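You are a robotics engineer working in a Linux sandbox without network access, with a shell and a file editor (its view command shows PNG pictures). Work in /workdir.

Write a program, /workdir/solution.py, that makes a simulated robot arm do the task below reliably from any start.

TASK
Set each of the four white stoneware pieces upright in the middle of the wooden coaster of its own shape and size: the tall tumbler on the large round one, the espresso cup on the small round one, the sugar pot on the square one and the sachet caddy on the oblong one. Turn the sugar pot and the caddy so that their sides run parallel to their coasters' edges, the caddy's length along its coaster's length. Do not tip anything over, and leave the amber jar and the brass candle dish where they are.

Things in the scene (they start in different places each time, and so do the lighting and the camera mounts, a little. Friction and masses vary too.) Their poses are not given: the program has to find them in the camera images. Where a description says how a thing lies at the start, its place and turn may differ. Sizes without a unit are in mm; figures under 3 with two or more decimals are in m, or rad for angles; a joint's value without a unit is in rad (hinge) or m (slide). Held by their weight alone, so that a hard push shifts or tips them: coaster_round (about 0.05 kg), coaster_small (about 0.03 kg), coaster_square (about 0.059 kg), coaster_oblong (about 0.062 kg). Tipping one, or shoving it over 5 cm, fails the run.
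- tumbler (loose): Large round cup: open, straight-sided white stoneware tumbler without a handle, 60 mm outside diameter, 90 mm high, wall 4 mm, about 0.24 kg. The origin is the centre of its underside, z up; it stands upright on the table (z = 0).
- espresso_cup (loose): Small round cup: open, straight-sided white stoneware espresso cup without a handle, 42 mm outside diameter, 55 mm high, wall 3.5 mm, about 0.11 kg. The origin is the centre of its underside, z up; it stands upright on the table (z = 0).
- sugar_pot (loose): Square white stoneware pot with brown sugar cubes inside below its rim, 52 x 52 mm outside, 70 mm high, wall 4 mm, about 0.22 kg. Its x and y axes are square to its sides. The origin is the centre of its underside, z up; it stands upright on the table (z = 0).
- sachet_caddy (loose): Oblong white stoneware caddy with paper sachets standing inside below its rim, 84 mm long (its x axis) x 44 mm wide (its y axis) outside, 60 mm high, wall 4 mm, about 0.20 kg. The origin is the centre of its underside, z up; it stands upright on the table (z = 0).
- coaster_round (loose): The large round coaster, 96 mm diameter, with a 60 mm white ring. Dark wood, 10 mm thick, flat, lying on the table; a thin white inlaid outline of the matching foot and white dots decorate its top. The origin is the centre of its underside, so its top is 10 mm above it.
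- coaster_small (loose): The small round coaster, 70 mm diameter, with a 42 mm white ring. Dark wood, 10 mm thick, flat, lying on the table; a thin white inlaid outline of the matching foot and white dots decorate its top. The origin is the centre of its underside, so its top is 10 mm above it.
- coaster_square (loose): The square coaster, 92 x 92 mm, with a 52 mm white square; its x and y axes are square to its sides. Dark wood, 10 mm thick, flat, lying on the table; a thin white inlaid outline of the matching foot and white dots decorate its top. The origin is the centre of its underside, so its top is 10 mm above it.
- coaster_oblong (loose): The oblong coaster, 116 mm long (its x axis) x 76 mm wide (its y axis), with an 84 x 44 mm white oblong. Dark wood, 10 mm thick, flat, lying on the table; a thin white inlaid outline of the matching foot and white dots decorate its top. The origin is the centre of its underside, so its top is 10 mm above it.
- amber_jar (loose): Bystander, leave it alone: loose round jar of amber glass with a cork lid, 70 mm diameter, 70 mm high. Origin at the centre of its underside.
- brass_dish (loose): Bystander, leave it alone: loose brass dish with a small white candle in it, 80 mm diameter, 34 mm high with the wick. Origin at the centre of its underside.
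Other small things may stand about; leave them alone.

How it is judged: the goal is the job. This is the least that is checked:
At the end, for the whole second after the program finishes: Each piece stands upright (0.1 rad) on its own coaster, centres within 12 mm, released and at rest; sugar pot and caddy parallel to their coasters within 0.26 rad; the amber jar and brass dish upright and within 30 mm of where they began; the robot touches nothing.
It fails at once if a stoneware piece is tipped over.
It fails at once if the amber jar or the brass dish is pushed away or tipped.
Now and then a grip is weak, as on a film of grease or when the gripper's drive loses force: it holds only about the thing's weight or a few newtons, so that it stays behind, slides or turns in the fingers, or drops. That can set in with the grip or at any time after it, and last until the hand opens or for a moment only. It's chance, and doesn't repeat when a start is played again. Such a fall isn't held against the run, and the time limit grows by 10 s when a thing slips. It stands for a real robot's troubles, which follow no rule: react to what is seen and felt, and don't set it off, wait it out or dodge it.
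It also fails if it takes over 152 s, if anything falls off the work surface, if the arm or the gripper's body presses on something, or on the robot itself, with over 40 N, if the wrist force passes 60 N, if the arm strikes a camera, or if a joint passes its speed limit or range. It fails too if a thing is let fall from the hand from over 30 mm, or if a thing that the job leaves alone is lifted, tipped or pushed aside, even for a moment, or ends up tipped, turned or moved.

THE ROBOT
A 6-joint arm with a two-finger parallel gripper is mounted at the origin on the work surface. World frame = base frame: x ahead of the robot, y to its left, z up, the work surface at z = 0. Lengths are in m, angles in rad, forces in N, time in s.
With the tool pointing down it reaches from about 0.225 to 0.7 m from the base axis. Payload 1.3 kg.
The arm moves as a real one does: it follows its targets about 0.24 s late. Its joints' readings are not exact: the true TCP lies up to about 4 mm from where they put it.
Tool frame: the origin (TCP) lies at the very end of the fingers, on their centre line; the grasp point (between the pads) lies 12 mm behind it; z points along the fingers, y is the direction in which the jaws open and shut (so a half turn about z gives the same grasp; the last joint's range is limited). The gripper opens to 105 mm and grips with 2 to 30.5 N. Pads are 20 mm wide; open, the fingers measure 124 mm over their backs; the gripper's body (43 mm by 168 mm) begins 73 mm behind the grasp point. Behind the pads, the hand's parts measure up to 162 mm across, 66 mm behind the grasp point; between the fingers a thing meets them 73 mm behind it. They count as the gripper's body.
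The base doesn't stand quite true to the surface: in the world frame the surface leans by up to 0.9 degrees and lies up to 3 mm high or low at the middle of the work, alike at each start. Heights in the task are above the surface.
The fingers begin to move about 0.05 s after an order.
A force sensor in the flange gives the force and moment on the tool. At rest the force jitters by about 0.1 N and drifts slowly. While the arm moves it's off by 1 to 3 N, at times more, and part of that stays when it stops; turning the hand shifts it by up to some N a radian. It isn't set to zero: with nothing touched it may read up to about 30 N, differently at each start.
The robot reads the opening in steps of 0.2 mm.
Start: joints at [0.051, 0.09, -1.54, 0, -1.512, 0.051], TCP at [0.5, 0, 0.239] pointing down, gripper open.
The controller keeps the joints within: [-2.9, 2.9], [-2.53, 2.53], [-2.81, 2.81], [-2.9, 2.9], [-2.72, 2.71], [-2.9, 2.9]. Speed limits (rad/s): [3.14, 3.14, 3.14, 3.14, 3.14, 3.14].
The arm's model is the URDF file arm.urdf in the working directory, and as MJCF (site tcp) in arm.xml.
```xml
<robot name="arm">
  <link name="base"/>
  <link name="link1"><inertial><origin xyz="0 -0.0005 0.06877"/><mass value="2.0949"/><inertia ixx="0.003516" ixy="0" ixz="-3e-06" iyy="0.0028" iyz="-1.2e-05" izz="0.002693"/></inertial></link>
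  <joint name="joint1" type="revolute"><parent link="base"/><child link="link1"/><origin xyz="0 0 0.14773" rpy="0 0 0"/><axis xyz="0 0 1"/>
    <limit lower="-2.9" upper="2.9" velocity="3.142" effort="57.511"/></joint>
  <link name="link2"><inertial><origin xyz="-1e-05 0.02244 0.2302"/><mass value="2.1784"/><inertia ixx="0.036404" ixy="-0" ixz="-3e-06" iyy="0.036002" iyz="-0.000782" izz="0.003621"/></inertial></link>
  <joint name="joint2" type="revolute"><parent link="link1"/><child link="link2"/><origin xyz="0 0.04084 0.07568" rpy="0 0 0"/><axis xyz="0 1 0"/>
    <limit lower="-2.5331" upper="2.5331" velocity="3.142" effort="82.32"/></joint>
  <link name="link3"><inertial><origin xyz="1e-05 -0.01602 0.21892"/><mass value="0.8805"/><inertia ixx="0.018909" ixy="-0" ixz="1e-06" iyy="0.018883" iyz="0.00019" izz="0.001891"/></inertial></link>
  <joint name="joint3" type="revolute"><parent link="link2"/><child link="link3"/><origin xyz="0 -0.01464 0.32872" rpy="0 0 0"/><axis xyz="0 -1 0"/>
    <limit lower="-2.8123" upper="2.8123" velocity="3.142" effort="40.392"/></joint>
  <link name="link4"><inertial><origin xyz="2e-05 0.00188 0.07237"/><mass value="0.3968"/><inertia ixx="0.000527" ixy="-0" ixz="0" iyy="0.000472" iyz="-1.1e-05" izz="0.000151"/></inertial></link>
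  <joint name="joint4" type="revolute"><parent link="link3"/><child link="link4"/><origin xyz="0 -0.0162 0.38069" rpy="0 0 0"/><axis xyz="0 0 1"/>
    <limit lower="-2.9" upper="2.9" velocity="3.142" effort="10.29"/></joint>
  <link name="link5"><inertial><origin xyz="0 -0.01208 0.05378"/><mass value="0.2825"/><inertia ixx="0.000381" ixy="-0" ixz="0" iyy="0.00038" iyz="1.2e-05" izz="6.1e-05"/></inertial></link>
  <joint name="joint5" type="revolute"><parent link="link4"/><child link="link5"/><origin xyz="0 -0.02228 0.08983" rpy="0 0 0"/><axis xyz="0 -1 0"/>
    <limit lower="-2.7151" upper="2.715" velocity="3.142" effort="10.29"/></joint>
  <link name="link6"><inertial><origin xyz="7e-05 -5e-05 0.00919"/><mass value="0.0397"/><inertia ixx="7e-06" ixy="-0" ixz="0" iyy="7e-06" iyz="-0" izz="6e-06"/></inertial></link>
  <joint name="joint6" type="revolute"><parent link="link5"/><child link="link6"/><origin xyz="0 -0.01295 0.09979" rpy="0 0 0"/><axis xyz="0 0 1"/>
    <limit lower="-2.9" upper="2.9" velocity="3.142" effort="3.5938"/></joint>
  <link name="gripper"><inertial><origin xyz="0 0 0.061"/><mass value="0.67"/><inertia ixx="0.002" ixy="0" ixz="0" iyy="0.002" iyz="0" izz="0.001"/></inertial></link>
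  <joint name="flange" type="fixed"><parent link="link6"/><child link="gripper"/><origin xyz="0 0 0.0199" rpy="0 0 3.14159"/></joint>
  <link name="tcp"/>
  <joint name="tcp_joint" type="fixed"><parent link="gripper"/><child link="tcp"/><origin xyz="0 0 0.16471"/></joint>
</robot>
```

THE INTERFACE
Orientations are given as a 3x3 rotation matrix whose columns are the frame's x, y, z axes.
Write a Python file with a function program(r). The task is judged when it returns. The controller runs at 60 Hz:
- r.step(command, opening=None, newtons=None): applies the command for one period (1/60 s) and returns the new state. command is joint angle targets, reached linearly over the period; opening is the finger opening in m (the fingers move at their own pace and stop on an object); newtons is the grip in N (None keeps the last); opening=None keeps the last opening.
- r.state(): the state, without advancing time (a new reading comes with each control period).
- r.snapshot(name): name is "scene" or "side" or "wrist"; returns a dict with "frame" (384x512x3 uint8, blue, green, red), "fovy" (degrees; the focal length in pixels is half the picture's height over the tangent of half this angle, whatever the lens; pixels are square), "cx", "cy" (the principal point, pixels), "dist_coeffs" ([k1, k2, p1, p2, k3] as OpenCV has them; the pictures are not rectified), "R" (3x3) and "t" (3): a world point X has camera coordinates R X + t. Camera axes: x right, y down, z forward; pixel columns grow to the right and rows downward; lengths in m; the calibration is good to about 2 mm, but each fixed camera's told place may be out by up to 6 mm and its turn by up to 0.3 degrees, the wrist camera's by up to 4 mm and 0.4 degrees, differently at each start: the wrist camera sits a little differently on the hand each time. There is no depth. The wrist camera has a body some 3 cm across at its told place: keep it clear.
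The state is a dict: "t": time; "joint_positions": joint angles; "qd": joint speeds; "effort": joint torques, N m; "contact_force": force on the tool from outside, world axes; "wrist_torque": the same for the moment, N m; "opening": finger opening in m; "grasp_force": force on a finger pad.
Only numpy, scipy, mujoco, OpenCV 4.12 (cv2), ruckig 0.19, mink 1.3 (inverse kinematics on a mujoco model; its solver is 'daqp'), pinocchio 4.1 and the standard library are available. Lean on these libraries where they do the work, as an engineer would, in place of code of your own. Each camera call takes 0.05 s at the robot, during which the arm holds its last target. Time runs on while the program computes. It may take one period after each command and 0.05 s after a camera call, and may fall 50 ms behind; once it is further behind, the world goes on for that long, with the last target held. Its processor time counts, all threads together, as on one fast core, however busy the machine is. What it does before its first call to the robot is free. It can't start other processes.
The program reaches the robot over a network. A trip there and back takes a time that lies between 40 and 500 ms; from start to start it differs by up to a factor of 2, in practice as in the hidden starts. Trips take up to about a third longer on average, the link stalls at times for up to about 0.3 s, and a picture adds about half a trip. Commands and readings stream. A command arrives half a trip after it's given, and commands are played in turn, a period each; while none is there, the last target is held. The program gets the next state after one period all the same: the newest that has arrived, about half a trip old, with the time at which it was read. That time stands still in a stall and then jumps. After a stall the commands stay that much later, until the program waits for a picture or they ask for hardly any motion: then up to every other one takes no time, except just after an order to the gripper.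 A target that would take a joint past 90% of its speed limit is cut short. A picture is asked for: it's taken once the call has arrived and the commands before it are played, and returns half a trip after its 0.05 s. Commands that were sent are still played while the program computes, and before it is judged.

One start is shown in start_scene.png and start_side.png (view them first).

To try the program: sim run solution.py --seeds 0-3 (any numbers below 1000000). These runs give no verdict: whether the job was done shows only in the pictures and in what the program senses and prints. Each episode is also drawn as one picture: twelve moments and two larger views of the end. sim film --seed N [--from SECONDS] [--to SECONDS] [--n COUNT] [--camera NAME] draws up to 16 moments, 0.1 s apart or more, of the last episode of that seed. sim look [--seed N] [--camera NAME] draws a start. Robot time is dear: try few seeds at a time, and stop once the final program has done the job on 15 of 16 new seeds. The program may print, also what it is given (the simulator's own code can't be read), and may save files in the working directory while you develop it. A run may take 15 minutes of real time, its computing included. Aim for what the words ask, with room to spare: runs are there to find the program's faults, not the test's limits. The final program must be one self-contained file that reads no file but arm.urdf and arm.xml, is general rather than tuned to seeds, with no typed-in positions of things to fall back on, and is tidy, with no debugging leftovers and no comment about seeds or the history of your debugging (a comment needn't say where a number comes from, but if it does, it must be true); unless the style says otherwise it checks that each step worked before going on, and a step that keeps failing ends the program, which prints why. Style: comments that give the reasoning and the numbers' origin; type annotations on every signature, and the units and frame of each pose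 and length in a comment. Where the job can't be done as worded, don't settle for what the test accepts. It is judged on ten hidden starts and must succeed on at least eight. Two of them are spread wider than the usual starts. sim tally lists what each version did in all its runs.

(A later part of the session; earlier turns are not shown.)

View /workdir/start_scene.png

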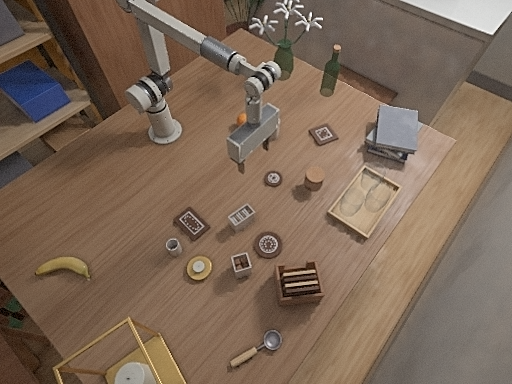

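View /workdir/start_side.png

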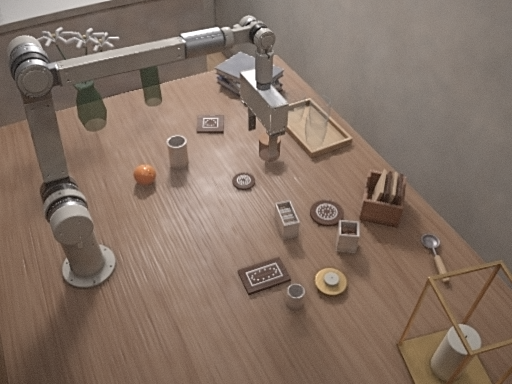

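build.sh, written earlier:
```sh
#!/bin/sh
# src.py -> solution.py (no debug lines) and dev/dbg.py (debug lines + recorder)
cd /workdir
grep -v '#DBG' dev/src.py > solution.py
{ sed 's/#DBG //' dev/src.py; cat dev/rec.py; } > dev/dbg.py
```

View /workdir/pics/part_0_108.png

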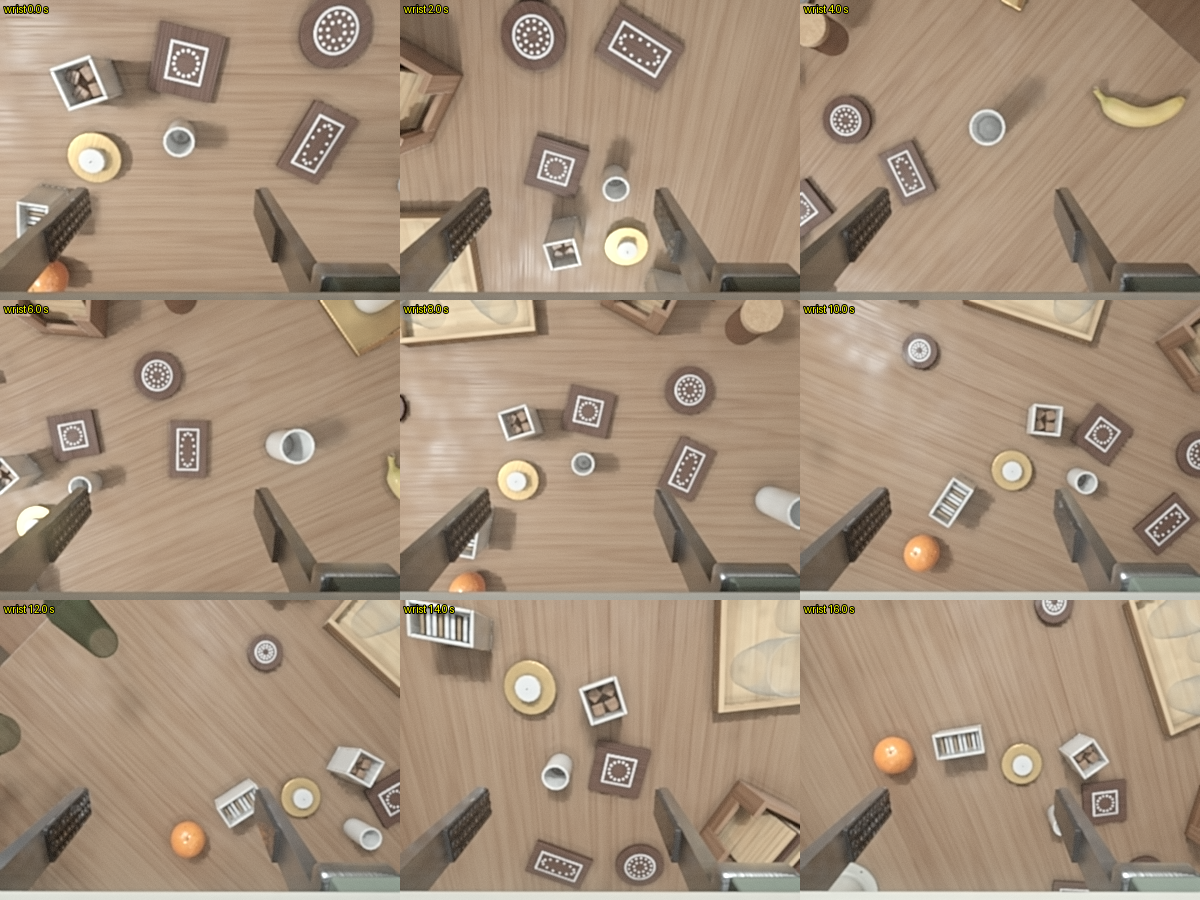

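```bash
cd /workdir && wc -l dev/src.py solution.py && cat dev/src.py | sed -n 1,520p
```

```bash
cd /workdir && cat dev/src.py | sed -n 520,1000p
```

```bash
cd /workdir && cat dev/src.py | sed -n '1000,$p'; cat dev/build.sh dev/t10.py dev/t4.py
```

```text
  1279 dev/src.py
  1273 solution.py
  2552 total
"""Set four stoneware pieces on their coasters.

The wrist camera surveys the table and is calibrated on what it sees. Each piece is then
looked at from close by, gripped near its rim, carried low round the other things, measured
in the hand, lowered until the coaster is felt, released and checked from above.

Units: metres, radians, newtons and seconds; pixels where it says so.
Frames: the base frame is the world frame. A thing's frame has its origin in the middle of
its underside, z up and x along its length. The hand frame is the tool frame turned half
round about x: origin at the TCP, z up along the fingers, the jaws moving along y.
"""
from __future__ import annotations

from copy import copy
from dataclasses import dataclass
from functools import cached_property
from typing import Any, Callable, Iterable, Sequence

import cv2
import mink
import mujoco
import numpy as np
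from ruckig import ControlInterface, InputParameter, OutputParameter, Result, Ruckig
from scipy import ndimage, optimize, signal, sparse

Array = np.ndarray
# x, y, z [m], lean about x and about y [rad] and yaw [rad], in the base frame. The yaw is
# not wrapped, so that a hand pose also says which way round the last joint has turned.
Pose = np.ndarray


class Setback(Exception):
    """A step went wrong in a way that another try can mend."""


class Failure(Exception):
    """The job cannot go on."""


# ---------------------------------------------------------------------------- geometry

def pose_at(x: float, y: float, z: float, yaw: float = 0.0) -> Pose:
    """An upright pose [m, rad; base frame]."""
    return np.array([x, y, z, 0.0, 0.0, yaw])


def matrix(pose: Pose) -> Array:
    """The 4x4 transform from the pose's own frame to the frame it is given in."""
    c, s = np.cos(pose[5]), np.sin(pose[5])
    leaning = cv2.Rodrigues(np.array([pose[3], pose[4], 0.0]))[0]
    transform = np.eye(4)
    transform[:3, :3] = leaning @ [[c, -s, 0], [s, c, 0], [0, 0, 1]]
    transform[:3, 3] = pose[:3]
    return transform


def vector(transform: Array, near_yaw: float) -> Pose:
    """The inverse of matrix(), with the yaw taken within half a turn of near_yaw."""
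    axis = np.cross([0, 0, 1], transform[:3, 2])
    lean = axis / np.sinc(np.arccos(np.clip(transform[2, 2], -1, 1)) / np.pi)
    turn = cv2.Rodrigues(lean)[0].T @ transform[:3, :3]
    yaw = np.arctan2(turn[1, 0], turn[0, 0])
    return np.r_[transform[:3, 3], lean[:2], near_yaw + wrap(yaw - near_yaw, 2 * np.pi)]


def wrap(angle: float, period: float) -> float:
    """The equivalent angle nearest to zero; period 0 stands for a round thing."""
    return (angle + period / 2) % period - period / 2 if period else 0.0


def apply(transform: Array, points: Array) -> Array:
    """Points [m] carried through a 4x4 transform."""
    return points @ transform[:3, :3].T + transform[:3, 3]


def along_axis(pose: Pose, length: float) -> Pose:
    """The pose moved by length [m] along its own z axis."""
    return np.r_[pose[:3] + length * matrix(pose)[:3, 2], pose[3:]]


def at_height(pose: Pose, z: float) -> Pose:
    """The pose moved straight up or down to z [m, base frame]."""
    return np.r_[pose[:2], z, pose[3:]]


def bearing(pose: Pose) -> float:
    """The direction [rad] in which the pose lies from the base axis."""
    return float(np.arctan2(pose[1], pose[0]))


def lattice(xs: Iterable[float], ys: Iterable[float], zs: Iterable[float]) -> Array:
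    """All points with the given coordinates [m]."""
    return np.array([[x, y, z] for x in xs for y in ys for z in zs])


def smooth(path: Array, width: float) -> Array:
    """The path with its corners rounded over about width points and its ends kept."""
    pad = int(4 * width) + 1
    mirrored = np.pad(path, ((pad, pad), (0, 0)), "reflect", reflect_type="odd")
    return ndimage.gaussian_filter1d(mirrored, width, axis=0)[pad:-pad]


# -------------------------------------------------------------------------- the things

@dataclass(frozen=True)
class Outline:
    """A rectangle or, without a width, a circle [m], centred in a thing's frame."""

    length: float
    width: float | None = None

    @property
    def half(self) -> Array:
        """Half the extent along x and y [m]."""
        return np.array([self.length, self.width or self.length]) / 2

    @property
    def radius(self) -> float:
        """Radius of the enclosing circle [m]."""
        return float(np.hypot(*self.half)) if self.width else self.length / 2

    @property
    def period(self) -> float:
        """The least turn [rad] that maps the outline on itself; 0 for a circle."""
        return {None: 0.0, self.length: np.pi / 2}.get(self.width, np.pi)

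    def inset(self, depth: float) -> Outline:
        """The outline drawn depth [m] further in."""
        return Outline(self.length - 2 * depth, self.width and self.width - 2 * depth)

    def distance(self, xy: Array, pose: Pose) -> Array:
        """Distance [m] of points xy from the outline at pose (same frame); negative inside."""
        c, s = np.cos(pose[5]), np.sin(pose[5])
        local = (xy - pose[:2]) @ [[c, -s], [s, c]]
        if self.width is None:
            return np.linalg.norm(local, axis=-1) - self.radius
        beyond = np.abs(local) - self.half
        return np.linalg.norm(np.maximum(beyond, 0), axis=-1) + np.minimum(beyond.max(axis=-1), 0)

    def samples(self, z: float, extent: float = 1.0) -> tuple[Array, Array]:
        """64 points at height z [m, thing's frame] and their outward normals.

        extent is the share of each side of a rectangle that the points cover.
        """
        if self.width is None:
            angles = np.arange(64) * np.pi / 32
            normals = np.c_[np.cos(angles), np.sin(angles)]
            points = normals * self.radius
        else:
            normals = np.repeat([[1.0, 0], [0, 1], [-1, 0], [0, -1]], 16, axis=0)
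            sideways = np.tile(np.linspace(-extent, extent, 16), 4)[:, None] * normals[:, ::-1]
            points = (normals + sideways) * self.half
        return np.c_[points, np.full(64, z)], np.c_[normals, np.zeros(64)]


@dataclass(frozen=True)
class Thing:
    """An upright prism [m], with the white band on its top if it has one.

    A piece's band is its rim, a coaster's is its inlay; `band` is the band's outer outline.
    """

    name: str
    body: Outline
    height: float
    band: Outline | None = None
    band_width: float = 0.0

    def hull(self, margin: float = 0.0) -> Array:
        """Points round the foot and the top [m, thing's frame], margin further out."""
        outline = self.body.inset(-margin)
        return np.vstack([outline.samples(z)[0] for z in (0.0, self.height + margin)])


# Sizes from the task, but for the inlays' width of 3 mm, which is read from the pictures.
ESPRESSO = Thing("espresso cup", Outline(0.042), 0.055, Outline(0.042), 0.0035)
CADDY = Thing("sachet caddy", Outline(0.084, 0.044), 0.060, Outline(0.084, 0.044), 0.004)
POT = Thing("sugar pot", Outline(0.052, 0.052), 0.070, Outline(0.052, 0.052), 0.004)
TUMBLER = Thing("tumbler", Outline(0.060), 0.090, Outline(0.060), 0.004)
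COASTER_OF = {
    ESPRESSO: Thing("small coaster", Outline(0.070), 0.010, ESPRESSO.body, 0.003),
    CADDY: Thing("oblong coaster", Outline(0.116, 0.076), 0.010, CADDY.body, 0.003),
    POT: Thing("square coaster", Outline(0.092, 0.092), 0.010, POT.body, 0.003),
    TUMBLER: Thing("round coaster", Outline(0.096), 0.010, TUMBLER.body, 0.003),
}
PIECES, COASTERS = list(COASTER_OF), list(COASTER_OF.values())
JAR = Thing("amber jar", Outline(0.070), 0.070)
DISH = Thing("brass dish", Outline(0.080), 0.034)

# The hand [m, hand frame], from the task's figures.
FINGER_HALF_WIDTH = 0.010
FINGER_THICKNESS = 0.010
CARRIAGE_Z, BODY_Z = 0.078, 0.085
BODY_HALF_X, BODY_HALF_Y = 0.0215, 0.084
MAX_OPENING = 0.105

# The map of the table [m, base frame]: the arm's reach ahead, and half a hand beyond.
CELL = 0.003
CELLS = np.stack(np.meshgrid(np.arange(0.06, 0.84, CELL), np.arange(-0.72, 0.72, CELL),
                             indexing="ij"), axis=-1)
REACH = (0.25, 0.72)  # distance from the base axis within which pieces are carried


# ---------------------------------------------------------------------------- pictures

class View:
    """An undistorted picture from the wrist camera, and where it was taken from."""

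    def __init__(self, shot: dict[str, Any], mount: Array, opening: float) -> None:
        """mount takes the hand frame to the camera's; opening [m] places the fingers."""
        rows, cols = shot["frame"].shape[:2]
        focal = rows / 2 / np.tan(np.radians(shot["fovy"]) / 2)
        self.intrinsic = np.array([[focal, 0, shot["cx"]], [0, focal, shot["cy"]], [0, 0, 1]])
        maps = cv2.initUndistortRectifyMap(self.intrinsic, np.asarray(shot["dist_coeffs"]), None,
                                           self.intrinsic, (cols, rows), cv2.CV_32FC1)
        image = cv2.remap(shot["frame"], *maps, cv2.INTER_CUBIC, borderMode=cv2.BORDER_REPLICATE)
        self.told = told_extrinsic(shot)
        self.extrinsic = self.told  # base frame to camera frame; Scene corrects it
        self.hand = np.linalg.inv(self.told) @ mount  # hand frame to base frame

        self.size = rows, cols
        self.clear = self.outside_hand(opening)

        # White differs most from wood in blue. Ratios of colours are blind to shadows; they
        # are taken relative to the table, which fills most of every picture.
        self.blue = image[..., 0].astype(np.float32)
        self.logs = np.log(cv2.GaussianBlur(image.astype(np.float32), (0, 0), 0.8) + 1)
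        b, g, r = cv2.split(self.logs)
        self.warmth = self.less_table(r - b)
        self.yellowness = self.less_table(2 * g - r - b)

    def outside_hand(self, opening: float) -> Array:
        """A mask that is 1 where a hand with this opening [m] hides nothing."""
        mask = np.zeros(self.size, np.float32)
        mask[3:-3, 3:-3] = 1
        slack = 0.004  # the camera's told place may be out by this much
        inner, outer = opening / 2 - slack, opening / 2 + FINGER_THICKNESS + slack
        parts = [lattice((-BODY_HALF_X, BODY_HALF_X), (-0.1, 0.1), (BODY_Z, 0.1))]
        for side in (-1, 1):
            parts.append(lattice((-FINGER_HALF_WIDTH - slack, FINGER_HALF_WIDTH + slack),
                                 (side * inner, side * outer), (-slack, BODY_Z)))
            parts.append(lattice((-BODY_HALF_X, BODY_HALF_X), (side * inner, side * 0.1),
                                 (CARRIAGE_Z - slack, BODY_Z)))
        for part in parts:
            self.blank(mask, apply(self.hand, part))
        return mask

    def from_hand(self) -> View:
        """The same picture, with the hand frame standing in for the base frame."""
        view = copy(self)
        view.extrinsic, view.hand = self.extrinsic @ self.hand, np.eye(4)
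        return view

    def less_table(self, channel: Array) -> Array:
        """The channel less its median."""
        return channel - np.median(channel[::4, ::4][self.clear[::4, ::4] > 0])

    @cached_property
    def ridges(self) -> Array:
        """Near 1 on thin white lines, near 0 elsewhere."""
        disc = cv2.getStructuringElement(cv2.MORPH_ELLIPSE, (9, 9))
        excess = cv2.morphologyEx(self.blue, cv2.MORPH_TOPHAT, disc)
        return excess / (excess + 30)  # half at 30 grey levels, so faint grain counts little

    def project(self, points: Array, extrinsic: Array | None = None) -> Array:
        """Pixels of points [m, base frame]."""
        rays = apply(self.extrinsic if extrinsic is None else extrinsic, points) @ self.intrinsic.T
        return rays[..., :2] / np.maximum(rays[..., 2:], 1e-3)

    def blank(self, mask: Array, points: Array) -> None:
        """Zero the mask under the convex hull of points [m, base frame]."""
        pixels = np.clip(self.project(points), -1e4, 1e4).astype(np.int32)
        cv2.fillConvexPoly(mask, cv2.convexHull(pixels), 0)

    def rectify(self, channel: Array, plane: Array) -> Array:
        """The channel on the map's cells, laid in the xy plane of a 4x4 transform."""
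        x, y = CELLS[0, 0]
        to_plane = np.array([[0, CELL, x], [CELL, 0, y], [0, 0, 0], [0, 0, 1]])
        homography = self.intrinsic @ (self.extrinsic @ plane @ to_plane)[:3]
        return cv2.warpPerspective(channel, homography, CELLS.shape[1::-1],
                                   flags=cv2.INTER_LINEAR | cv2.WARP_INVERSE_MAP)


def told_extrinsic(shot: dict[str, Any]) -> Array:
    """The 4x4 transform from the base frame to the camera's, as the robot tells it."""
    return np.vstack([np.c_[shot["R"], shot["t"]], [0, 0, 0, 1]])


def sample(channel: Array, pixels: Array) -> Array:
    """The channel at a 2-D array of pixel positions; 0 outside the picture."""
    return cv2.remap(channel, pixels.astype(np.float32), None, cv2.INTER_LINEAR)


@dataclass
class Marks:
    """Where points of a thing's outline were found in one view."""

    view: View
    points: Array   # [m, thing's frame]
    pixels: Array   # where each was found
    normals: Array  # across the outline in the picture; shorter than 1 where it is blurred
    weights: Array  # 0 to 1: how plain the outline is there
    on_band: Array  # True for the white band, False for a coaster's outer edge

    def errors(self, transform: Array, extrinsic: Array | None = None) -> Array:
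        """Misfits across the outline [pixels] with the thing at transform (to base frame)."""
        expected = self.view.project(apply(transform, self.points), extrinsic)
        return ((expected - self.pixels) * self.normals).sum(axis=1)

    def residuals(self, transform: Array, extrinsic: Array | None = None) -> Array:
        """Weighted misfits, flattened beyond about a pixel so that strays pull little."""
        errors = self.errors(transform, extrinsic)
        return self.weights * errors / (1 + (errors / 0.8) ** 2) ** 0.35


def trace(view: View, clear: Array, thing: Thing, pose: Pose, reach: float) -> Marks:
    """Seek the thing's outlines within reach [m] of where pose puts them.

    Only points where the mask `clear` is set are kept.
    """
    transform = matrix(pose)
    pitch = 0.00025  # [m] between the points of a profile across the outline
    span = round(reach / pitch)

    def seek(points: Array, normals: Array, channel: Array, contrast: float, blur: int,
             edges: dict[int, int]) -> tuple[Array, ...]:
        """edges maps each edge's place [pitches outward] to the sign of its step.

        blur is how many times less sharp than brightness the channel is.
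        """
        gap = 4 * blur
        middle = span + max(edges) + gap
        offsets = np.arange(-middle, middle + 1)[:, None] * pitch
        rays = view.project(apply(transform, points[:, None] + normals[:, None] * offsets))
        profile = sample(channel, rays)
        steps = profile[:, 2 * gap:] - profile[:, :-2 * gap]
        steps /= np.abs(steps) + contrast  # two fair edges shall beat a single strong one
        response = sum(sign * steps[:, max(edges) + place:][:, :2 * span + 1]
                       for place, sign in edges.items())
        best = response.argmax(axis=1)
        pixels = rays[np.arange(len(points)), best + middle - span]
        ahead = view.project(apply(transform, points + np.cross([0, 0, pitch], normals)))
        tangents = ahead - rays[:, middle]
        across = tangents[:, ::-1] * [1, -1] / np.linalg.norm(tangents, axis=1, keepdims=True)
        weights = np.clip(response.max(axis=1) / (0.3 * len(edges)), 0, 1)
        weights *= (best > 0) & (best < 2 * span)
        shown = sample(clear, pixels[:, None])[:, 0] > 0.99
        on_band = np.full(shown.sum(), len(edges) == 2)
        return points[shown], pixels[shown], across[shown] / blur, weights[shown], on_band

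    half = round(thing.band_width / 2 / pitch)
    centre_line = thing.band.inset(thing.band_width / 2).samples(thing.height, 0.85)
    found = [seek(*centre_line, view.blue, 40, 1, {-half: 1, half: -1})]
    if thing in COASTERS:
        # The edge from dark wood to yellower table still shows when a piece covers the inlay.
        # Where the coaster's side faces the camera, that edge is the lower one.
        points, normals = thing.body.samples(thing.height, 0.85)
        eye = np.linalg.inv(view.extrinsic @ transform)[:3, 3]
        points[((eye - points) * normals).sum(axis=1) > 0, 2] = 0
        found.append(seek(points, normals, view.yellowness, 0.04, 3, {0: 1}))
    return Marks(view, *(np.concatenate(column) for column in zip(*found)))


# How far a fit may stray from its first guess: x, y, z [m], two leans and yaw [rad].
UPRIGHT = np.array([0.01, 0.01, 0.003, 1e-4, 1e-4, 0.1])
RESTING = np.array([0.01, 0.01, 3e-4, 1e-4, 1e-4, 0.1])
FREE = np.array([0.01, 0.01, 0.01, 0.15, 0.15, 0.1])
# Between the pads [hand frame] a piece can slide along them, and swing about y only.
SLIDING = np.array([0.01, 0.003, 0.01, 1e-4, 1e-4, 0.002])
SWINGING = np.array([0.01, 0.003, 0.01, 1e-4, 0.2, 0.002])
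# True fits mostly score over 0.85 and fits to other things' lines under 0.75. Close up, the
# hand's shadow lowers the score, but there the thing is known to be in sight.
SURE_FIT, GOOD_FIT, FAIR_FIT = 0.88, 0.78, 0.6
HALF_OUTLINE = 32  # marks


@dataclass
class Fit:
    """A thing's pose [base frame] and the marks it was fitted to."""

    pose: Pose
    marks: list[Marks]
    count: int      # how many marks it is judged by
    quality: float  # the share of those that bear it out

    def beats(self, quality: float, count: int = 24) -> bool:
        """Whether the fit is better than quality, over at least count marks."""
        return self.quality > quality and self.count >= count


def fit(sights: Sequence[tuple[View, Array]], thing: Thing, guess: Pose, spread: Array) -> Fit:
    """Fit the thing's outlines in views, each given with its mask of unhidden pixels."""
    top = along_axis(guess, thing.height)  # the band is what is seen, so lean about the top

    def moved(change: Array) -> Pose:
        return along_axis(top + change * spread, -thing.height)

    def residuals(change: Array, traced: list[Marks]) -> Array:
        transform = matrix(moved(change))
        return np.concatenate([change] + [marks.residuals(transform) for marks in traced])

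    change = np.zeros(6)
    for reach in (0.008, 0.004, 0.002):
        traced = [trace(view, clear, thing, moved(change), reach) for view, clear in sights]
        change = optimize.leastsq(residuals, change, (traced,), ftol=1e-3, epsfcn=1e-8,
                                  full_output=True)[0]
    pose = moved(change)
    support = []
    for marks in traced:
        # A mark bears the fit out if it is within about 0.5 pixels and 0.7 mm combined.
        depth = apply(marks.view.extrinsic, pose[:3])[2] - thing.height
        tolerance = np.hypot(0.5, 0.0007 * marks.view.intrinsic[0, 0] / depth)
        errors = marks.errors(matrix(pose)) / tolerance
        support.extend(marks.weights * np.exp(-errors ** 2 / 2))
    # The band is the surer sign, so it alone judges the fit unless it is covered.
    on_band = np.concatenate([marks.on_band for marks in traced])
    if on_band.sum() >= HALF_OUTLINE:
        support = np.array(support)[on_band]
    return Fit(pose, traced, len(support), float(np.sum(support)) / max(len(support), 1))


def fuse(views: Sequence[View], channels: Iterable[Array], plane: Array) -> Array:
    """The views' mean on the map's cells in a plane; what lies in the plane stays sharp."""
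    total = sum(view.rectify(channel * view.clear, plane) for view, channel in zip(views, channels))
    return total / (sum(view.rectify(view.clear, plane) for view in views) + 0.3)


def kernel_cells(radius: float) -> Array:
    """Cell centres [m] of a filter kernel that holds a circle of radius [m] with room round it."""
    count = int(radius / CELL) + 5
    return np.stack(np.meshgrid(*[np.arange(-count, count + 1) * CELL] * 2, indexing="ij"), axis=-1)


def correlate(image: Array, kernel: Array) -> Array:
    """The kernel's response centred on each cell."""
    return signal.fftconvolve(image, kernel[::-1, ::-1].astype(np.float32), mode="same")


def peak(score: Array) -> tuple[int, int]:
    """The cell with the highest score."""
    return np.unravel_index(score.argmax(), score.shape)


def roundness(views: Sequence[View], plane: Array, circle: Outline) -> Array:
    """For each cell in a plane, the share of the circle round it along which an edge runs."""
    # Edge directions as doubled angles: an edge's sign drops out, and the table's straight
    # grain sums to nothing round a circle.
    field, cover = np.zeros((2, *CELLS.shape[:2]), np.float32), 0.3
    for view in views:
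        logs, clear = view.rectify(view.logs, plane), view.rectify(view.clear, plane)
        dx, dy = cv2.Sobel(logs, -1, 0, 1), cv2.Sobel(logs, -1, 1, 0)
        xx, yy, xy = (cv2.transform(product, np.ones((1, 3)))
                      for product in (dx * dx, dy * dy, dx * dy))
        field += np.array([xx - yy, 2 * xy]) * clear / (xx + yy + 0.1)  # half at a step of 5 %
        cover = cover + clear
    cells = kernel_cells(circle.radius)
    ring = np.exp(-(circle.distance(cells, np.zeros(6)) / 0.002) ** 2 / 2)
    doubled = 2 * np.arctan2(cells[..., 1], cells[..., 0])
    return (correlate(field[0] / cover, ring * np.cos(doubled))
            + correlate(field[1] / cover, ring * np.sin(doubled))) / ring.sum()


def brass(view: View) -> Array:
    """1 where the picture looks like brass, which shows a yellowness of 0.11 to 0.23."""
    return ((view.yellowness > 0.06) & (view.warmth > -0.05)).astype(np.float32)


def wax(view: View) -> Array:
    """1 where the picture is white like the candle, which shows a warmth of about -0.33."""
    return (view.warmth < -0.12).astype(np.float32)


def cork(view: View) -> Array:
    """1 where the picture looks like cork: about the table's colour, but speckled, not streaked."""
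    speckle = cv2.cornerMinEigenVal(np.exp(view.logs[..., 1]), 5)
    speckled = speckle > 2 * np.median(speckle[::4, ::4])
    tinted = (np.abs(view.warmth) < 0.2) & (np.abs(view.yellowness - 0.04) < 0.1)
    return (speckled & tinted).astype(np.float32)


# --------------------------------------------------------------------------- the scene

class Scene:
    """What is known of the table and of the things on it [base frame]."""

    # A foot resting on a coaster's edge leans by at least 10 mm in 84 mm, or 0.12 rad.
    LEANING = 0.08

    def __init__(self) -> None:
        self.poses: dict[Thing, Pose] = {}
        self.correction = np.eye(4)  # told camera frame to true camera frame
        self.surface = np.zeros(6)   # the table's pose under the base axis
        self.stranger_distance = np.zeros(CELLS.shape[:2])  # [m] from each cell

    def plane(self, height: float) -> Array:
        """The 4x4 transform of the plane at height [m] above the table."""
        return matrix(along_axis(self.surface, height))

    def standing(self, xy: Array, yaw: float, height: float = 0.0) -> Pose:
        """The pose of a thing upright at xy [m], its underside height [m] above the table."""
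        z, about_x, about_y = self.surface[2:5]
        z += height + about_x * xy[1] - about_y * xy[0]
        return np.array([*xy, z, about_x, about_y, yaw])

    def lean(self, pose: Pose) -> float:
        """The angle [rad] by which the pose leans from the table's normal."""
        return float(np.linalg.norm(pose[3:5] - self.surface[3:5]))

    def unhidden(self, view: View, thing: Thing) -> tuple[View, Array]:
        """The view with a mask of the pixels in which nothing known hides the thing."""
        clear = view.clear.copy()
        if thing in COASTERS:
            for other in (*PIECES, JAR):
                view.blank(clear, apply(matrix(self.poses[other]), other.hull(0.002)))
        return view, clear

    def guesses(self, views: Sequence[View], thing: Thing, allowed: Array,
                lift: float = 0.0) -> list[Pose]:
        """Poses on allowed cells, lift [m] above the table, where the band matches best."""
        ridges = fuse(views, (view.ridges for view in views), self.plane(thing.height + lift))
```

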